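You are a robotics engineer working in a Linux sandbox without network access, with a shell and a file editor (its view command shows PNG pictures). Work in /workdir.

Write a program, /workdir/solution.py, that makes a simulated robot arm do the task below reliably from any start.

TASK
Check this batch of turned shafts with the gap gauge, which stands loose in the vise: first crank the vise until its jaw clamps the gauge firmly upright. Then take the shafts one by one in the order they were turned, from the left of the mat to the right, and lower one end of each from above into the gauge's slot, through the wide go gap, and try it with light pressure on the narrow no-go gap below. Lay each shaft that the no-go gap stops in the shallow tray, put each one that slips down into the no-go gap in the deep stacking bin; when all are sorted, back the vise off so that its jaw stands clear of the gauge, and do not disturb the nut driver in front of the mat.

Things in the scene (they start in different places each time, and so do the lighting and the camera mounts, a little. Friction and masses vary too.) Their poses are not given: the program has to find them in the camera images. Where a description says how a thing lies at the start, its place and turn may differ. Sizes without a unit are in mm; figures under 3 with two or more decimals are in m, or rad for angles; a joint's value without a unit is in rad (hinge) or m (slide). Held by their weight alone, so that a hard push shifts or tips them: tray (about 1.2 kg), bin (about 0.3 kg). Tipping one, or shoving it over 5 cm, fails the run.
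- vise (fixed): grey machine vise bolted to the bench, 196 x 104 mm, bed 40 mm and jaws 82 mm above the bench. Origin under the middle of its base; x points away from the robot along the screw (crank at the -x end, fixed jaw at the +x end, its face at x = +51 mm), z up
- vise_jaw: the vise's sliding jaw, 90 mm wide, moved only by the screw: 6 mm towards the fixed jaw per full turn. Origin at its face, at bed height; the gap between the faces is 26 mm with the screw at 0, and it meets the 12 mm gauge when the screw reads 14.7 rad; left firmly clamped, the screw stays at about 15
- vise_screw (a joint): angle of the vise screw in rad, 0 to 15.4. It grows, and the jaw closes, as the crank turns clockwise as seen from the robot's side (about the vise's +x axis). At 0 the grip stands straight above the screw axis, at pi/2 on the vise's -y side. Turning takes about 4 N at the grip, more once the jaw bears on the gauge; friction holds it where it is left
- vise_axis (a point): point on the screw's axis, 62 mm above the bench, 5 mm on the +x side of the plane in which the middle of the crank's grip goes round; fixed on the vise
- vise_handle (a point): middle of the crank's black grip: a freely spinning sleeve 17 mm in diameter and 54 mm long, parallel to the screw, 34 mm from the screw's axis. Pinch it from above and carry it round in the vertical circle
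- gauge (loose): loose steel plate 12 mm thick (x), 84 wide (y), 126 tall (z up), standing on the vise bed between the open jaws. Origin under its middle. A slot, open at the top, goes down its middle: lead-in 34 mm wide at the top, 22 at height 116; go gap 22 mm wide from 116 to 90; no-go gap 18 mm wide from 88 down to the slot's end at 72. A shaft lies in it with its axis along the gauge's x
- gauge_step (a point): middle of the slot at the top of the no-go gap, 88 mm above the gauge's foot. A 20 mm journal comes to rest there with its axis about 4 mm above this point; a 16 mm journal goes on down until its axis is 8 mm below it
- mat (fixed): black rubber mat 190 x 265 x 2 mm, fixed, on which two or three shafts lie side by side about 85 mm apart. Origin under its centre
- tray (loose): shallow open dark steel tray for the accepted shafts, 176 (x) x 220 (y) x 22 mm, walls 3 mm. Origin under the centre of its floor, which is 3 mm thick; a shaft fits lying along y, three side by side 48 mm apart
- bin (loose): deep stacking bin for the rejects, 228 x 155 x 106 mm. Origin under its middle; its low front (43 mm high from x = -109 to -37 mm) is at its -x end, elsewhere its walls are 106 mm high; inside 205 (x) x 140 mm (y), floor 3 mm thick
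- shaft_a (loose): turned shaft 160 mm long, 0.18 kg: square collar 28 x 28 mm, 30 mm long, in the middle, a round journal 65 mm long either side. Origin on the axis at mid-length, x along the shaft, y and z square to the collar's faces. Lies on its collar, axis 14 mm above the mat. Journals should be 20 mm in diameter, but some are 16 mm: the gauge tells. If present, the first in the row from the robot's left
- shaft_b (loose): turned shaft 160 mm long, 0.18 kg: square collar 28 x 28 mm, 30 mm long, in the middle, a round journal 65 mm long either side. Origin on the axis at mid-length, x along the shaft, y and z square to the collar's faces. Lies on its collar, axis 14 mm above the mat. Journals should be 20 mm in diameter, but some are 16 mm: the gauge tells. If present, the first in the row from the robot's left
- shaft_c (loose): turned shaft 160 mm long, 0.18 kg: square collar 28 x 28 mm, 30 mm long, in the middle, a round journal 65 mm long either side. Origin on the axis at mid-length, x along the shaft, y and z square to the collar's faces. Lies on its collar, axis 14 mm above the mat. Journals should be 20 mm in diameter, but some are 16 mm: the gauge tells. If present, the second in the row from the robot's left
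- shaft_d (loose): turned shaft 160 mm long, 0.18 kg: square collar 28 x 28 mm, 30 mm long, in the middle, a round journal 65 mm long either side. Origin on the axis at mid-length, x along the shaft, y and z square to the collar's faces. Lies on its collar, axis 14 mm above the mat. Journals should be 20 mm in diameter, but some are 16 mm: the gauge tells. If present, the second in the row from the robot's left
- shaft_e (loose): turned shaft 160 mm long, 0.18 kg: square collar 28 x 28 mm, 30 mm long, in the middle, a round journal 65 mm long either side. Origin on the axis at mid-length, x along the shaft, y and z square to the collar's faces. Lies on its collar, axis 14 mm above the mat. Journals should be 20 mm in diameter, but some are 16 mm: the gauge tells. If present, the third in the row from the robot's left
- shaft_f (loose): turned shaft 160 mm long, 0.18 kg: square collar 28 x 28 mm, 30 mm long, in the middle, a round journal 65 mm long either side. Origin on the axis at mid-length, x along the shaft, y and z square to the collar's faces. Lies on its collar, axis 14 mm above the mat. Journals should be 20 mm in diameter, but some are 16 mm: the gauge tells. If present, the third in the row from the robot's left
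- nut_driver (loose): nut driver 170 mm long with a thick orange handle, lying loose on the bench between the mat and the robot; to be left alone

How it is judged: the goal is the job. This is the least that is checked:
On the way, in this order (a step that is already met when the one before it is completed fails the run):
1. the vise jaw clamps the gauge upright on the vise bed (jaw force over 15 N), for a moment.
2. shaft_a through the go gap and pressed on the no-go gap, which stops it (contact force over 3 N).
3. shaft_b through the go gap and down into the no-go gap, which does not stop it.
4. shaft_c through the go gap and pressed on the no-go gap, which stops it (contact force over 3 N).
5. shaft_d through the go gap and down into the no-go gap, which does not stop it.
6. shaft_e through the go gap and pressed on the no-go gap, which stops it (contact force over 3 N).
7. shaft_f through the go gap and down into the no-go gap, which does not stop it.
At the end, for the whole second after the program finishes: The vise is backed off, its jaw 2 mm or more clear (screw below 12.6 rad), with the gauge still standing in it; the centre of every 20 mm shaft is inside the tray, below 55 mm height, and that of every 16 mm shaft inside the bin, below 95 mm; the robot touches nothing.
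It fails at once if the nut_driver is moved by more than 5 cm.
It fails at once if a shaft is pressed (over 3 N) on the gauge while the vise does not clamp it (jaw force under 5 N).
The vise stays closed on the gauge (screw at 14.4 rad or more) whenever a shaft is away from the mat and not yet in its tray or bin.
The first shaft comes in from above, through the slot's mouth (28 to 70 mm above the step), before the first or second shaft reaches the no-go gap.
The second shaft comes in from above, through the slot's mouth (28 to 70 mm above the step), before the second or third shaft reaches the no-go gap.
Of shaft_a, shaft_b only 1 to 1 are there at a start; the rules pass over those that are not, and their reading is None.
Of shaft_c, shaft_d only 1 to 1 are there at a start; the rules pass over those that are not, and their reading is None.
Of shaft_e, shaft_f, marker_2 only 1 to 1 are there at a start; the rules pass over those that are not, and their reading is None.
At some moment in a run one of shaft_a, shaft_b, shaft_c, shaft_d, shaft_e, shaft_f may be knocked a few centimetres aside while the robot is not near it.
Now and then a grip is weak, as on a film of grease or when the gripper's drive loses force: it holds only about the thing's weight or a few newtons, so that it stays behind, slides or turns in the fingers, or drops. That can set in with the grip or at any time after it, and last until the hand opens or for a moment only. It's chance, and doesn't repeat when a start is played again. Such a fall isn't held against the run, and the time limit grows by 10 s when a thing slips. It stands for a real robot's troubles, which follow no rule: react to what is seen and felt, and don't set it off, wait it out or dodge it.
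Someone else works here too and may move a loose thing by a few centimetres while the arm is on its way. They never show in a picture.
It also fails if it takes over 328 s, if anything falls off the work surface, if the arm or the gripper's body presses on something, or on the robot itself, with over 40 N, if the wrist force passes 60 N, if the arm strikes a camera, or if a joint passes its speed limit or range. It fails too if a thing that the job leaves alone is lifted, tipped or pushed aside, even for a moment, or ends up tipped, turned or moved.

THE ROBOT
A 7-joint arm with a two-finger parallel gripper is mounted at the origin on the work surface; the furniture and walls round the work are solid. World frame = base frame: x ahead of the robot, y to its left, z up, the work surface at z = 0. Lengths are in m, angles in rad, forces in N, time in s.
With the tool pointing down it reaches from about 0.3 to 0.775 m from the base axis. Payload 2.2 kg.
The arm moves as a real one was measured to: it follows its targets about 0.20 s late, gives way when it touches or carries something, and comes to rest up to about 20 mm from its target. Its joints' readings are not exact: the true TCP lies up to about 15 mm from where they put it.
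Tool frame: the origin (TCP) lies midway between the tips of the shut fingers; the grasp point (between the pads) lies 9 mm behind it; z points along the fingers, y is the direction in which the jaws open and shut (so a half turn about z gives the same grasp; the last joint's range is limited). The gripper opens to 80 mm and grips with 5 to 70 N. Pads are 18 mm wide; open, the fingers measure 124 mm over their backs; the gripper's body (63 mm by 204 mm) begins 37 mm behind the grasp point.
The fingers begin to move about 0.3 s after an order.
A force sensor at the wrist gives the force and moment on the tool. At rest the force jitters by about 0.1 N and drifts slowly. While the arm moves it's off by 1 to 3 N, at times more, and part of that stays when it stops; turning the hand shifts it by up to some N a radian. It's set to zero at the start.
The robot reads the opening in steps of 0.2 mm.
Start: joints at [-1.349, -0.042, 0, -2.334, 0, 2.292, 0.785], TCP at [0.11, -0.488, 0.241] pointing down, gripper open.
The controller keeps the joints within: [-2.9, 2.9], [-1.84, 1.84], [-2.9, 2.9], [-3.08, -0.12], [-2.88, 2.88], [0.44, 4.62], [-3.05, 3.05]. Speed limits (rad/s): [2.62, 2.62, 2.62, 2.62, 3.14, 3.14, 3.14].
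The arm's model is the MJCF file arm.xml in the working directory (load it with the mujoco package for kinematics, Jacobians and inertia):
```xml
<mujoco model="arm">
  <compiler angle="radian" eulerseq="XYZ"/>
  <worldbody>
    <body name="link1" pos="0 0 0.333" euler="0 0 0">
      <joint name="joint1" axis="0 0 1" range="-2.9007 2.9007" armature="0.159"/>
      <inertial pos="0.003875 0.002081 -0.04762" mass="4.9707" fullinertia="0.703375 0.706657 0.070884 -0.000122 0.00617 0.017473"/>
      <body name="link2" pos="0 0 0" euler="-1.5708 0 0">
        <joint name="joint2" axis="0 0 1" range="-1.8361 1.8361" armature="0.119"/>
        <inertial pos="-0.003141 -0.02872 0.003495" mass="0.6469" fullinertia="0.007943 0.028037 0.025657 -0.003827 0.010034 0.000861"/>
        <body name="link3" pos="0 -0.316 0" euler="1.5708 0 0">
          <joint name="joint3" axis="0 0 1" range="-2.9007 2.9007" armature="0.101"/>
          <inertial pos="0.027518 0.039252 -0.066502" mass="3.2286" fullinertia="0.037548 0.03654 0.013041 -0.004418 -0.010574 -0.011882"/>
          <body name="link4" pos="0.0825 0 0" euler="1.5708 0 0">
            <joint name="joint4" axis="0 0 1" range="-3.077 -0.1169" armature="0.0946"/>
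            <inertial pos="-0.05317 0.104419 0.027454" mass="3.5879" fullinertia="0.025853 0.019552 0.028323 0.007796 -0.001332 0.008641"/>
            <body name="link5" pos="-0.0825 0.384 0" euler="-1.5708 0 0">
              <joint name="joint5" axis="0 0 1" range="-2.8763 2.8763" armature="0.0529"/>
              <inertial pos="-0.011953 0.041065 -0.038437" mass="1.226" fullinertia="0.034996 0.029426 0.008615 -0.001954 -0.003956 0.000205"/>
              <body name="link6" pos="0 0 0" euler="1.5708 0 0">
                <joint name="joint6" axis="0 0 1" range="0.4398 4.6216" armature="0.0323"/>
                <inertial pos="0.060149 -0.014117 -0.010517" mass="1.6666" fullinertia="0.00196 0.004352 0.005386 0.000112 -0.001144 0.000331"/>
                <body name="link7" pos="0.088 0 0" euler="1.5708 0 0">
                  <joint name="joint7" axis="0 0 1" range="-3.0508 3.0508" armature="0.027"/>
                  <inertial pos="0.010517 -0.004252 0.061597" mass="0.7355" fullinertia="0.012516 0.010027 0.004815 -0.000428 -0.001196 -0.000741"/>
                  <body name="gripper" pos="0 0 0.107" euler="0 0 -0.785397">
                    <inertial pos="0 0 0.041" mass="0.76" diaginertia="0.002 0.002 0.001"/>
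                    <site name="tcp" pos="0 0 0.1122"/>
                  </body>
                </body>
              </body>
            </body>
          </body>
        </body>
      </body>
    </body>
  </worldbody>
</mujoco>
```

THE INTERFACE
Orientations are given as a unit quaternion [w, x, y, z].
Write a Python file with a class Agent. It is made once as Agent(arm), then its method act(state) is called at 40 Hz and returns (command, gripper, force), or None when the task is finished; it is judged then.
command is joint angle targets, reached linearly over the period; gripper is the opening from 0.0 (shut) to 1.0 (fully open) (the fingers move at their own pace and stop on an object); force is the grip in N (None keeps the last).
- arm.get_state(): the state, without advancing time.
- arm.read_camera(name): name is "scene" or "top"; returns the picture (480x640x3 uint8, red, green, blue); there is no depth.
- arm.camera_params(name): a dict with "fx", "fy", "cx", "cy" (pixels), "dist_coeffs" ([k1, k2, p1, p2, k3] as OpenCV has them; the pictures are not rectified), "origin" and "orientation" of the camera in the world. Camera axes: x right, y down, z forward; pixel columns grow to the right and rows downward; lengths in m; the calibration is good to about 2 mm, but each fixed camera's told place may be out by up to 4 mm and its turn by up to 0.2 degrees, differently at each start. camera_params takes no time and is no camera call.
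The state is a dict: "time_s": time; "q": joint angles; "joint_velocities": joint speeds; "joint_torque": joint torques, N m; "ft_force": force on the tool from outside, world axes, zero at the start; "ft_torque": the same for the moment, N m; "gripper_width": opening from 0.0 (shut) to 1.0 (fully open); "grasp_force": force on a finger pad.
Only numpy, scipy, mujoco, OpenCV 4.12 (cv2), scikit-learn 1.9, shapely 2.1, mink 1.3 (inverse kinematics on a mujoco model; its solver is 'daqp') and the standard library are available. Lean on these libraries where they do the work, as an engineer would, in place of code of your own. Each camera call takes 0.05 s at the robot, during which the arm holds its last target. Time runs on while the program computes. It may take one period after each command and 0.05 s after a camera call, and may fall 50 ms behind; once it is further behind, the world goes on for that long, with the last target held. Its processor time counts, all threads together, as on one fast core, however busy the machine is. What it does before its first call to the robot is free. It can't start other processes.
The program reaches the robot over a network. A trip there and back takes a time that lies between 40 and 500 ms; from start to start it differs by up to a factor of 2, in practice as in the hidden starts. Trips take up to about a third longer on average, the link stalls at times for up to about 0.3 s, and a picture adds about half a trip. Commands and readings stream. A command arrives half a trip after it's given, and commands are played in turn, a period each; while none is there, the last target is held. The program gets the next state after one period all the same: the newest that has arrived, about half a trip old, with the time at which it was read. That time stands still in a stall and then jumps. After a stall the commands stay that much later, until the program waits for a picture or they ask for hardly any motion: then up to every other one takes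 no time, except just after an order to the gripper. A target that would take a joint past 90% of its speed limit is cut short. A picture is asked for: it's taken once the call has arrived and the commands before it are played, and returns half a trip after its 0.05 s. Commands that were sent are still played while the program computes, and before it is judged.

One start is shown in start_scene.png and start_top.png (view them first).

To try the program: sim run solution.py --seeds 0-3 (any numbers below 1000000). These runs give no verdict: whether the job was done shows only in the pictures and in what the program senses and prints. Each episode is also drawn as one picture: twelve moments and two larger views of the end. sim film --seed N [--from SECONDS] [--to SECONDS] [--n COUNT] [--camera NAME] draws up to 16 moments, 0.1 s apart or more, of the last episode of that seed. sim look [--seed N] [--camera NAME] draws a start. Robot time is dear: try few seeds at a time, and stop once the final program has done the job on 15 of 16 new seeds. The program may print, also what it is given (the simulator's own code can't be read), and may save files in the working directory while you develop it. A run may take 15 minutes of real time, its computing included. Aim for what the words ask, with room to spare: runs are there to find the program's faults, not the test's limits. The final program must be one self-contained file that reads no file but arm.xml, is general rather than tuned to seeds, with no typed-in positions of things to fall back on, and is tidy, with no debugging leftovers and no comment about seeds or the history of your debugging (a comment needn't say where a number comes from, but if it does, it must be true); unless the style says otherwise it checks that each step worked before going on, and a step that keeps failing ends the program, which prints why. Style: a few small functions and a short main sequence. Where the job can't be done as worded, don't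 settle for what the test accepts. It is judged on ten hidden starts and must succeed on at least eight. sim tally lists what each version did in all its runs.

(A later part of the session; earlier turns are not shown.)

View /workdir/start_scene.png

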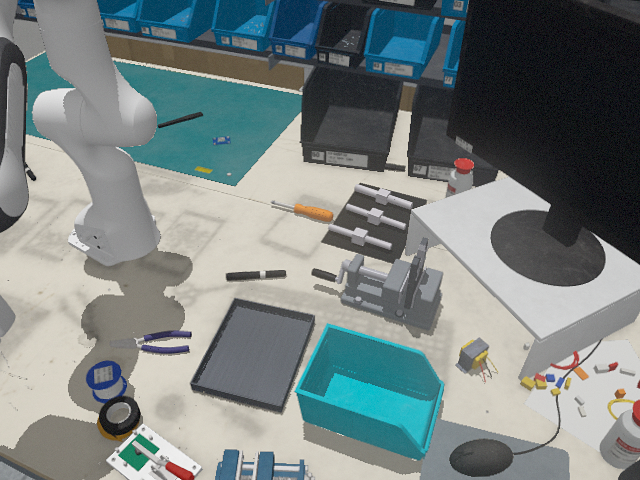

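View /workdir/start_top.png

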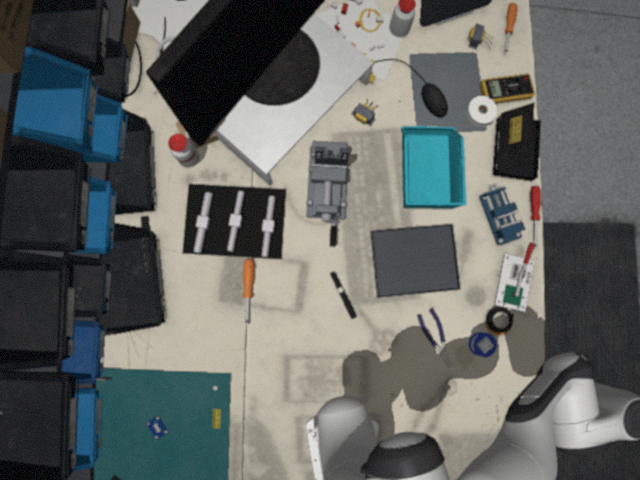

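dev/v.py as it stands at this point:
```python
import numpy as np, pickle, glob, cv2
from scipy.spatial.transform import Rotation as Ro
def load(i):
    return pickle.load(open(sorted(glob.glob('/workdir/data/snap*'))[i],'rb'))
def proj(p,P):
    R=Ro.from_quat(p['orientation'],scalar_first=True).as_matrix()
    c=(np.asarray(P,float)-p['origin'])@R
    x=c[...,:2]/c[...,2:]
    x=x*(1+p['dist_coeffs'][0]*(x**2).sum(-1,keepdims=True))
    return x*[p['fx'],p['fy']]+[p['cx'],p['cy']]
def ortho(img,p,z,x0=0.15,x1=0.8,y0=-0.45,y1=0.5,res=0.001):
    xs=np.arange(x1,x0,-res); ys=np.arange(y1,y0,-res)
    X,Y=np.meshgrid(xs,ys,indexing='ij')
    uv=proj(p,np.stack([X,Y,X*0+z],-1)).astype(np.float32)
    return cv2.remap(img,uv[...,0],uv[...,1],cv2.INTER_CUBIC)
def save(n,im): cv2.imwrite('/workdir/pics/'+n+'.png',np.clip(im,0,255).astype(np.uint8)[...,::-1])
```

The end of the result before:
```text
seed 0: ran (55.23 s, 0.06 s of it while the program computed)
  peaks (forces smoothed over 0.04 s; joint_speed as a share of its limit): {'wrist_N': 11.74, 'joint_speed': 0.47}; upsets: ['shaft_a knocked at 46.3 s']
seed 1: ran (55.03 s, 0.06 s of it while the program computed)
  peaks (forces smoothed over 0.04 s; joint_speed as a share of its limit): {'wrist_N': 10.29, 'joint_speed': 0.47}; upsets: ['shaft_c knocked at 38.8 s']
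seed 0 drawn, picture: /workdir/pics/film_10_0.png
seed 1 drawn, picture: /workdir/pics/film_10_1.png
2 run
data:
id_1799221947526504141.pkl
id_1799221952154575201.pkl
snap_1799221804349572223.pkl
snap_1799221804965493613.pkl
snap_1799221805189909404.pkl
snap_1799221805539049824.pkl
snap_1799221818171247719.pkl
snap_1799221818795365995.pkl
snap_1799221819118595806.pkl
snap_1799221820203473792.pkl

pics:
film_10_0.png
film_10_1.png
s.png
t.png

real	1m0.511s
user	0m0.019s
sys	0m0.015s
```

```bash
cd /workdir/dev; python -c "import matplotlib" ; cat >> v.py <<'E'
import mujoco
M=mujoco.MjModel.from_xml_path('/workdir/arm.xml'); D=mujoco.MjData(M)
def fk(q):
    D.qpos[:]=q; mujoco.mj_kinematics(M,D); return D.site_xpos[0].copy(), D.site_xmat[0].reshape(3,3).copy()
def plot(name,t,rows,W=1800,H=200):
    cols=[(255,0,0),(0,150,0),(0,0,255),(0,0,0),(200,0,200),(0,170,170),(200,150,0)]
    out=[]
    for lab,Y in rows:
        Y=np.asarray(Y,float).reshape(len(t),-1); im=np.full((H,W,3),255,np.uint8)
        lo,hi=np.nanmin(Y),np.nanmax(Y)+1e-9
        X=60+(t-t[0])/(t[-1]-t[0])*(W-70)
        for v in np.linspace(lo,hi,5):
            y=int(H-15-(v-lo)/(hi-lo)*(H-30)); cv2.line(im,(60,y),(W,y),(220,220,220)); cv2.putText(im,'%.3g'%v,(0,y),0,.4,(0,0,0))
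        for tt in np.arange(np.ceil(t[0]),t[-1],max(1,int((t[-1]-t[0])/30))):
            x=int(np.interp(tt,t,X)); cv2.line(im,(x,0),(x,H),(230,230,230)); cv2.putText(im,'%d'%tt,(x,H-2),0,.35,(0,0,0))
        for k in range(Y.shape[1]):
            cv2.polylines(im,[np.c_[X,H-15-(Y[:,k]-lo)/(hi-lo)*(H-30)].astype(np.int32)],False,cols[k],1,cv2.LINE_AA)
        cv2.putText(im,lab,(70,12),0,.5,(0,0,0)); out.append(im)
    save(name,np.vstack(out))
E
python -c "
from v import *
L,P,C=pickle.load(open(sorted(glob.glob('../data/id*'))[0],'rb'))
g=lambda k:np.array([l[k] for l in L])
t=g('time_s');p=np.array([fk(q)[0] for q in g('q')])
plot('t',t,[('p',g('p')),('err',(p-g('p'))*1e3),('qerr',g('q')-g('cmd')),('F',g('ft_force')),('T',g('ft_torque')),('qd',g('joint_velocities')),('dt',np.gradient(t))])
S=[]
for q,w,a,b in P[1:]:
    p,R=fk(q);row=[]
    for im,c in((a,'top'),(b,'scene')):
        u,v=proj(C[c],p); u0,v0=int(u)-60,int(v)-70
        im=cv2.resize(im[v0:v0+110,u0:u0+120],None,fx=4,fy=4,interpolation=cv2.INTER_CUBIC)
        for s in(-1,1):
            uv=(proj(C[c],p+R[:,1]*s*w*.04)-[u0,v0]+.5)*4-.5; cv2.circle(im,tuple(uv.astype(int)),3,(255,0,0),-1)
        row.append(im)
    S.append(np.hstack(row))
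save('s',np.vstack([np.hstack(S[i:i+2]) for i in (0,2,4)]))
print(p)
"
```

View /workdir/pics/t.png

View /workdir/pics/s.png

```text
[0.32409854 0.1385875  0.00188825]
Traceback (most recent call last):
  File "<string>", line 1, in <module>
    import matplotlib
ModuleNotFoundError: No module named 'matplotlib'
```

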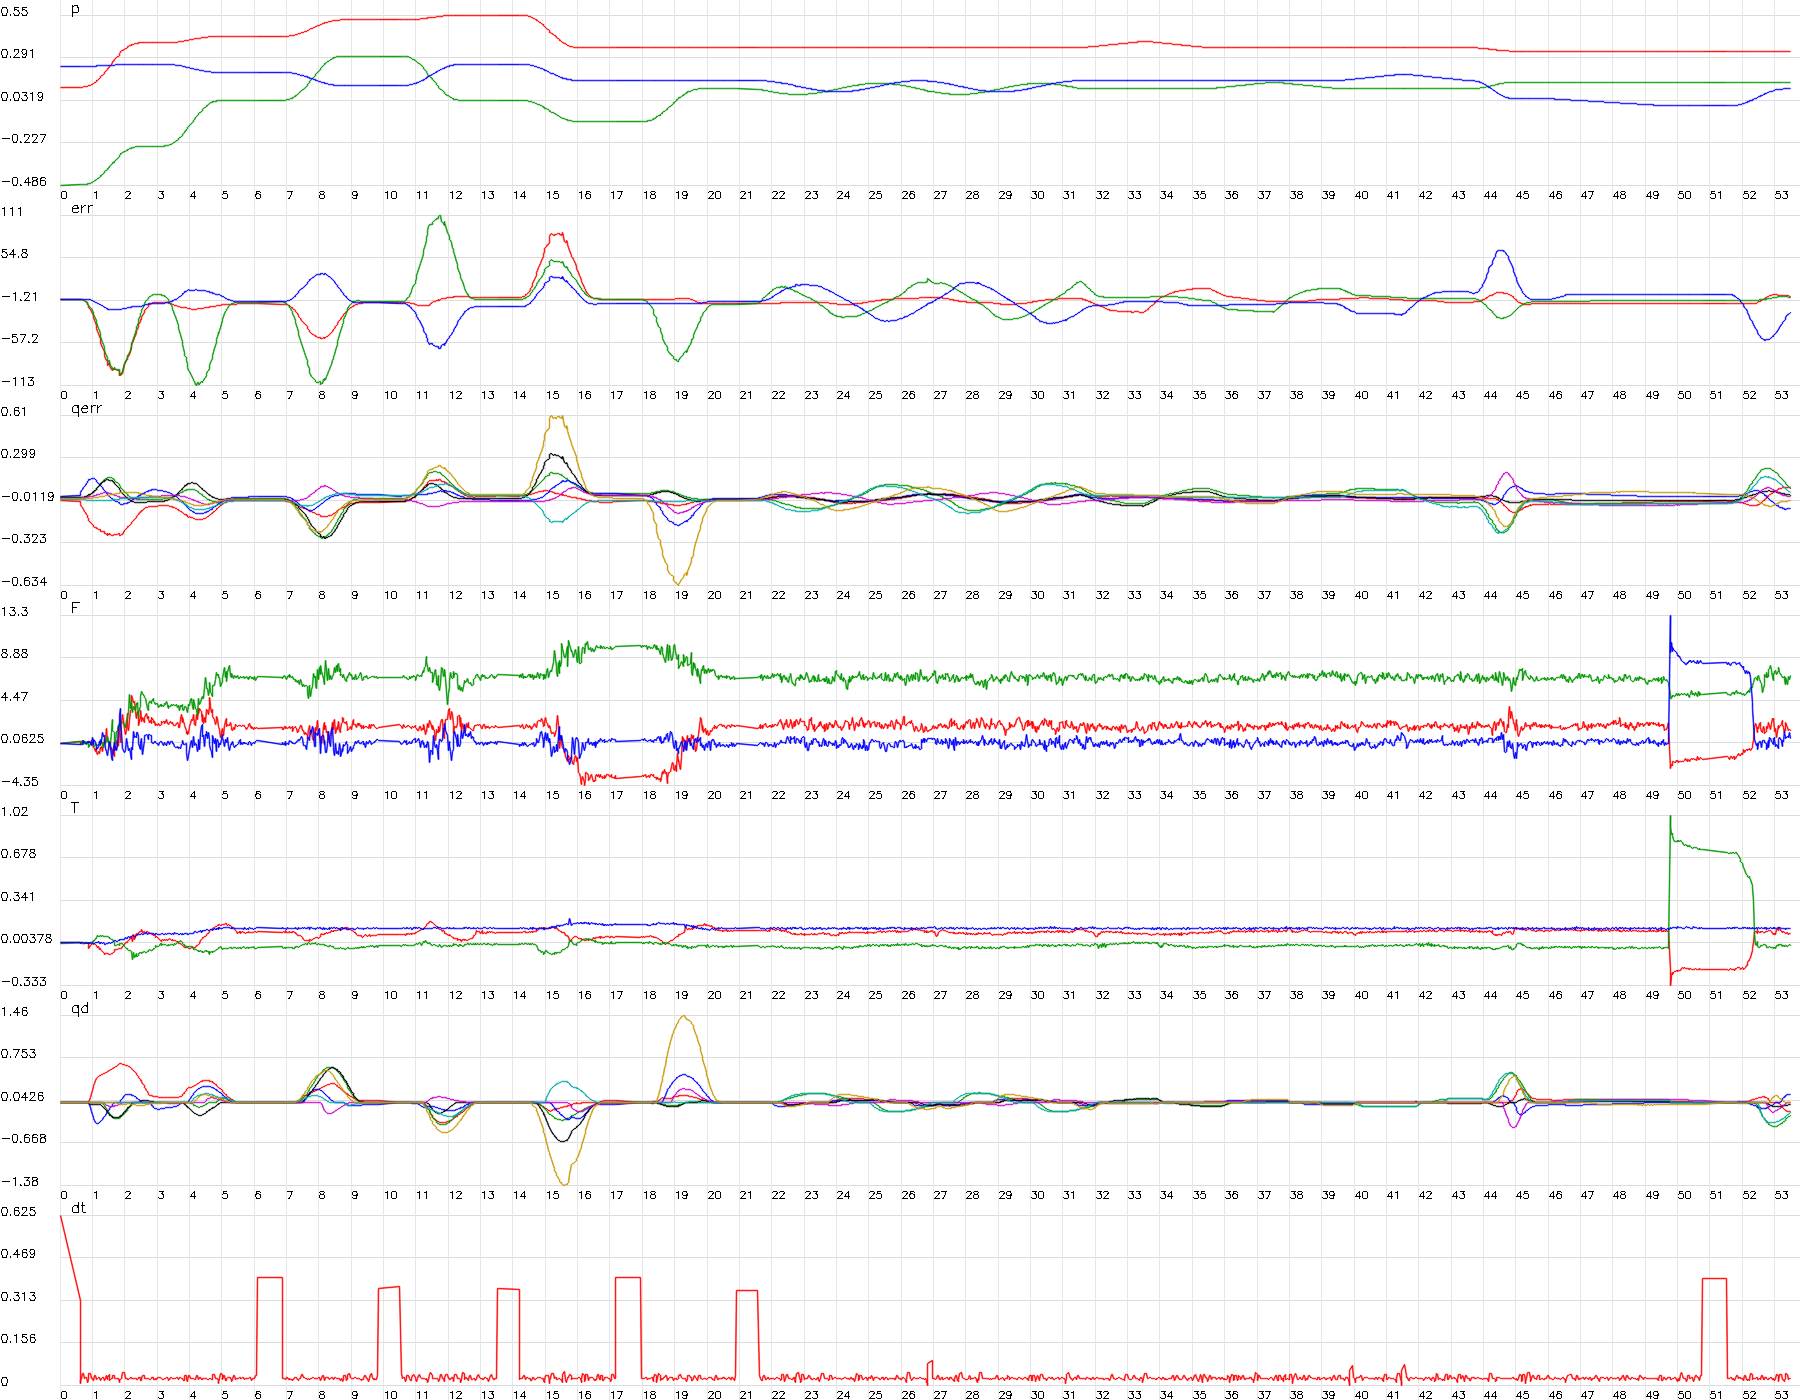

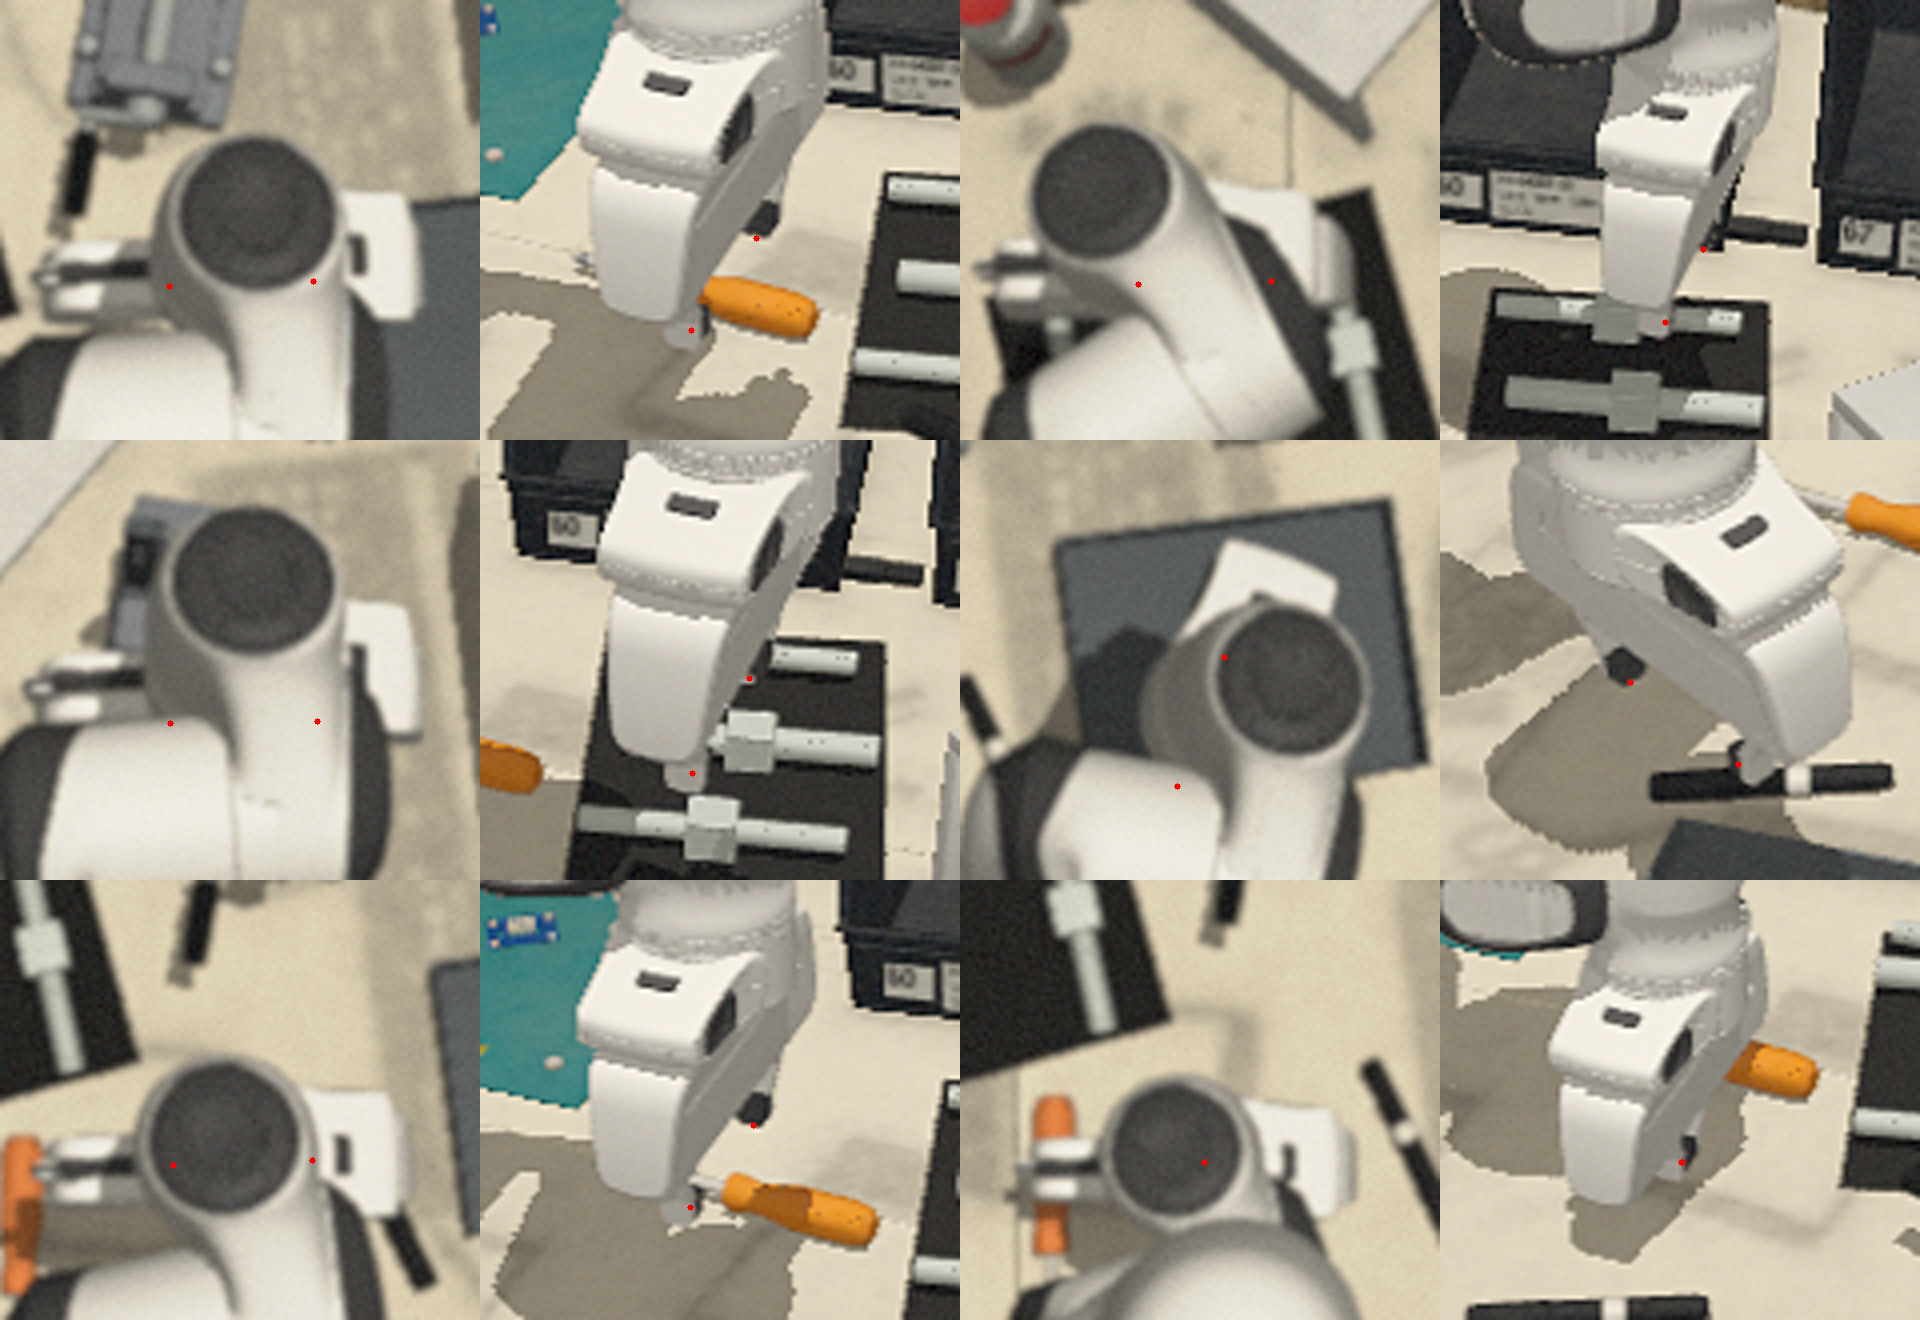

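```bash
cd /workdir/dev; cat > idf.py <<'E'
from v import *
np.set_printoptions(precision=3,suppress=True,linewidth=160)
for f in sorted(glob.glob('../data/id*')):
    L,P,C=pickle.load(open(f,'rb'))
    g=lambda k:np.array([l[k] for l in L])
    t=g('time_s');q=g('q');cmd=g('cmd');qd=g('joint_velocities');tau=g('joint_torque');tag=g('tag')
    p=np.array([fk(x)[0] for x in q])
    G=[];JJ=[]
    for x in q:
        D.qpos[:]=x;D.qvel[:]=0;mujoco.mj_forward(M,D);G.append(D.qfrc_bias.copy()); J=np.zeros((6,7));mujoco.mj_jacSite(M,D,J[:3],J[3:],0);JJ.append(J)
    G=np.array(G);JJ=np.array(JJ)
    m=np.where((tag=='circ')|(tag=='lines'))[0][40:]
    for lag in (6,8,10,12,14,16):
        e=cmd[m-lag]-q[m]
        print(lag,[np.round(np.linalg.lstsq(np.c_[np.tanh(qd[m,j]/.005),qd[m,j],m*0+1],e[:,j],rcond=None)[0],3).tolist() for j in range(7)])
    m=np.where((tag!='go'))[0]
    if f==sorted(glob.glob('../data/id*'))[0]:
        plot('t',t[m],[('err lag12',(p[m]-g('p')[m-14])*1e3),('qerr',q[m]-cmd[m-14]),('qd',np.clip(qd[m],-.1,.1)),('tau',(tau-G)[m]),('rot',[Ro.from_matrix(fk(x)[1]@np.diag([1,-1,-1])).as_rotvec() for x in q[m]])],H=270)
    i=np.argmax(g('ft_force')[:,2])
    for k in list(range(i-4,i+10))+list(range(i+10,i+110,10)): print(t[k].round(2),p[k]*1e3,g('p')[k]*1e3,g('ft_force')[k],g('ft_torque')[k])
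E
python idf.py
```

View /workdir/pics/t.png

```text
6 [[0.009, 0.255, -0.0], [0.02, 0.335, -0.016], [0.008, 0.194, -0.001], [0.007, 0.424, -0.0], [0.017, 0.415, 0.006], [0.019, 0.344, -0.002], [0.016, 0.42, -0.008]]
8 [[0.009, 0.208, -0.0], [0.021, 0.283, -0.016], [0.008, 0.15, -0.001], [0.007, 0.404, -0.0], [0.018, 0.363, 0.006], [0.02, 0.298, -0.002], [0.017, 0.378, -0.008]]
10 [[0.009, 0.16, -0.0], [0.021, 0.231, -0.016], [0.009, 0.104, -0.001], [0.007, 0.381, -0.001], [0.018, 0.308, 0.006], [0.02, 0.252, -0.002], [0.017, 0.335, -0.008]]
12 [[0.009, 0.112, -0.0], [0.022, 0.179, -0.016], [0.009, 0.059, -0.001], [0.006, 0.355, -0.001], [0.018, 0.252, 0.006], [0.02, 0.206, -0.002], [0.017, 0.29, -0.008]]
14 [[0.009, 0.064, -0.0], [0.022, 0.127, -0.016], [0.009, 0.013, -0.001], [0.006, 0.327, -0.001], [0.019, 0.194, 0.006], [0.02, 0.16, -0.002], [0.018, 0.243, -0.008]]
16 [[0.009, 0.015, -0.0], [0.023, 0.075, -0.016], [0.008, -0.032, -0.001], [0.005, 0.295, -0.001], [0.019, 0.136, 0.006], [0.02, 0.113, -0.002], [0.018, 0.194, -0.008]]
49.65 [323.95  138.579   3.161] [330.  140.   -3.5] [ 1.453  6.545 -0.19 ] [ 0.099 -0.038  0.11 ]
49.68 [323.961 138.58    2.865] [330.  140.   -3.8] [ 1.727  6.347 -0.072] [ 0.095 -0.032  0.114]
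49.71 [323.965 138.574   2.465] [330.  140.   -4.1] [ 2.141  6.288 -0.041] [ 0.098 -0.04   0.113]
49.73 [323.974 138.571   2.17 ] [330.  140.   -4.4] [1.869 6.248 0.081] [ 0.1   -0.036  0.109]
49.77 [324.016 138.575   1.849] [330.  140.   -4.4] [-2.627  4.949 13.285] [-0.209  1.016  0.117]
49.79 [324.029 138.595   1.862] [330.  140.   -4.4] [-2.522  4.622  9.434] [-0.333  0.926  0.124]
49.81 [324.032 138.591   1.863] [330.  140.   -4.4] [-2.19   4.634 10.414] [-0.261  0.861  0.117]
49.83 [324.032 138.586   1.863] [330.  140.   -4.4] [-2.287  4.929  9.472] [-0.234  0.867  0.127]
49.86 [324.026 138.588   1.862] [330.  140.   -4.4] [-1.922  4.813  9.962] [-0.25   0.849  0.124]
49.88 [324.021 138.585   1.859] [330.  140.   -4.4] [-1.943  4.888  9.742] [-0.231  0.818  0.121]
49.91 [324.024 138.583   1.861] [330.  140.   -4.4] [-1.967  4.851  9.575] [-0.227  0.805  0.12 ]
49.94 [324.031 138.581   1.864] [330.  140.   -4.4] [-1.963  4.962  9.509] [-0.222  0.801  0.123]
49.97 [324.037 138.581   1.866] [330.  140.   -4.4] [-1.788  5.099  9.425] [-0.22   0.808  0.115]
49.98 [324.037 138.585   1.867] [330.  140.   -4.4] [-1.915  4.926  9.233] [-0.224  0.816  0.128]
49.99 [324.04  138.582   1.87 ] [330.  140.   -4.4] [-1.843  5.029  9.068] [-0.222  0.807  0.12 ]
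50.27 [324.073 138.585   1.885] [330.  140.   -4.4] [-1.824  4.908  8.18 ] [-0.203  0.777  0.127]
50.49 [324.084 138.583   1.887] [330.  140.   -4.4] [-1.561  5.15   8.561] [-0.211  0.758  0.128]
50.77 [324.099 138.588   1.888] [330.    140.     -4.398] [-1.733  5.09   8.306] [-0.213  0.739  0.115]
51.75 [324.115 138.587   1.891] [330.    140.     -2.215] [-1.426  5.03   8.377] [-0.207  0.709  0.113]
52.01 [324.11  138.584   1.894] [330.    140.      7.829] [-1.203  5.06   7.809] [-0.194  0.628  0.121]
52.22 [324.094 138.576   1.892] [330.   140.    26.51] [-0.649  5.224  7.366] [-0.13   0.517  0.121]
52.5 [326.189 138.743   4.019] [330.    140.     50.246] [ 1.47   6.986 -0.079] [ 0.092 -0.032  0.12 ]
52.76 [332.539 140.206  19.907] [330.    140.     73.389] [ 1.741  7.313 -0.62 ] [ 0.094 -0.033  0.104]
53.0 [335.69  141.891  43.77 ] [330.    140.     90.523] [1.395 7.233 0.536] [ 0.073 -0.038  0.124]
6 [[0.008, 0.407, -0.0], [0.016, 0.488, -0.016], [0.007, 0.349, -0.001], [0.007, 0.494, -0.0], [0.015, 0.57, 0.006], [0.012, 0.52, -0.003], [0.014, 0.561, -0.008]]
8 [[0.008, 0.364, -0.0], [0.017, 0.442, -0.016], [0.007, 0.309, -0.001], [0.007, 0.475, -0.0], [0.016, 0.528, 0.006], [0.013, 0.475, -0.003], [0.014, 0.526, -0.008]]
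10 [[0.008, 0.321, -0.0], [0.018, 0.395, -0.016], [0.007, 0.267, -0.001], [0.007, 0.454, -0.0], [0.016, 0.482, 0.006], [0.014, 0.43, -0.003], [0.015, 0.489, -0.008]]
12 [[0.008, 0.276, -0.0], [0.019, 0.347, -0.016], [0.007, 0.225, -0.001], [0.007, 0.43, -0.0], [0.017, 0.433, 0.006], [0.015, 0.383, -0.003], [0.015, 0.449, -0.008]]
14 [[0.008, 0.229, -0.0], [0.02, 0.297, -0.016], [0.008, 0.182, -0.001], [0.007, 0.405, -0.0], [0.017, 0.381, 0.006], [0.015, 0.335, -0.003], [0.016, 0.408, -0.008]]
16 [[0.008, 0.182, -0.0], [0.02, 0.247, -0.016], [0.008, 0.138, -0.001], [0.007, 0.377, -0.0], [0.018, 0.327, 0.006], [0.016, 0.286, -0.003], [0.016, 0.364, -0.008]]
49.72 [323.956 138.578   3.063] [330.  140.   -5.3] [-9.043 -4.812  0.395] [-0.104  0.284  0.079]
49.74 [323.961 138.577   2.765] [330.  140.   -5.6] [-8.881 -4.806  0.122] [-0.1    0.282  0.078]
49.79 [323.977 138.57    2.169] [330.  140.   -5.9] [-9.149 -4.376  0.099] [-0.098  0.295  0.073]
49.8 [323.978 138.572   2.071] [330.  140.   -6.2] [-8.866 -4.897  0.187] [-0.108  0.289  0.071]
49.82 [324.017 138.579   1.849] [330.  140.   -6.2] [-13.443  -6.143  13.538] [-0.404  1.323  0.083]
49.85 [324.028 138.592   1.862] [330.  140.   -6.2] [-13.17   -6.639   9.485] [-0.533  1.245  0.098]
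49.89 [324.025 138.587   1.859] [330.  140.   -6.2] [-13.074  -6.265  10.026] [-0.439  1.199  0.081]
49.91 [324.027 138.586   1.861] [330.  140.   -6.2] [-12.864  -6.242   9.636] [-0.447  1.19   0.088]
49.91 [324.027 138.586   1.861] [330.  140.   -6.2] [-12.864  -6.242   9.636] [-0.447  1.19   0.088]
49.92 [324.026 138.585   1.862] [330.  140.   -6.2] [-12.728  -6.14    9.92 ] [-0.446  1.163  0.076]
49.95 [324.019 138.58    1.858] [330.  140.   -6.2] [-12.909  -5.992   9.682] [-0.426  1.127  0.088]
50.02 [324.033 138.583   1.866] [330.  140.   -6.2] [-12.915  -6.359   9.451] [-0.42   1.13   0.085]
50.04 [324.04  138.586   1.87 ] [330.  140.   -6.2] [-12.811  -6.312   9.318] [-0.41   1.135  0.083]
50.07 [324.042 138.582   1.87 ] [330.  140.   -6.2] [-12.765  -6.033   8.911] [-0.413  1.132  0.092]
50.09 [324.047 138.584   1.873] [330.  140.   -6.2] [-12.739  -6.091   8.751] [-0.414  1.129  0.087]
50.32 [324.079 138.584   1.859] [330.  140.   -6.2] [-13.618  -6.386  10.898] [-0.483  1.364  0.091]
50.58 [324.094 138.585   1.862] [330.  140.   -6.2] [-13.648  -6.453  10.896] [-0.472  1.341  0.083]
50.73 [324.107 138.585   1.865] [330.    140.     -6.198] [-13.877  -6.405  10.739] [-0.484  1.323  0.084]
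51.96 [324.132 138.584   1.867] [330.    140.     -3.977] [-13.516  -6.596  10.164] [-0.474  1.288  0.087]
52.21 [324.125 138.582   1.87 ] [330.   140.     6.24] [-13.179  -6.274   9.771] [-0.454  1.176  0.083]
52.46 [324.125 138.583   1.89 ] [330.    140.     25.243] [-12.169  -6.021   8.098] [-0.38   0.986  0.084]
52.72 [326.134 138.692   3.912] [330.    140.     49.388] [-9.085 -4.058 -0.485] [-0.106  0.287  0.073]
52.97 [332.371 140.052  19.421] [330.    140.     72.931] [-9.453 -4.946 -0.062] [-0.098  0.291  0.072]
53.21 [335.808 141.832  43.764] [330.   140.    90.36] [-8.054 -5.346  0.484] [-0.128  0.278  0.082]
```

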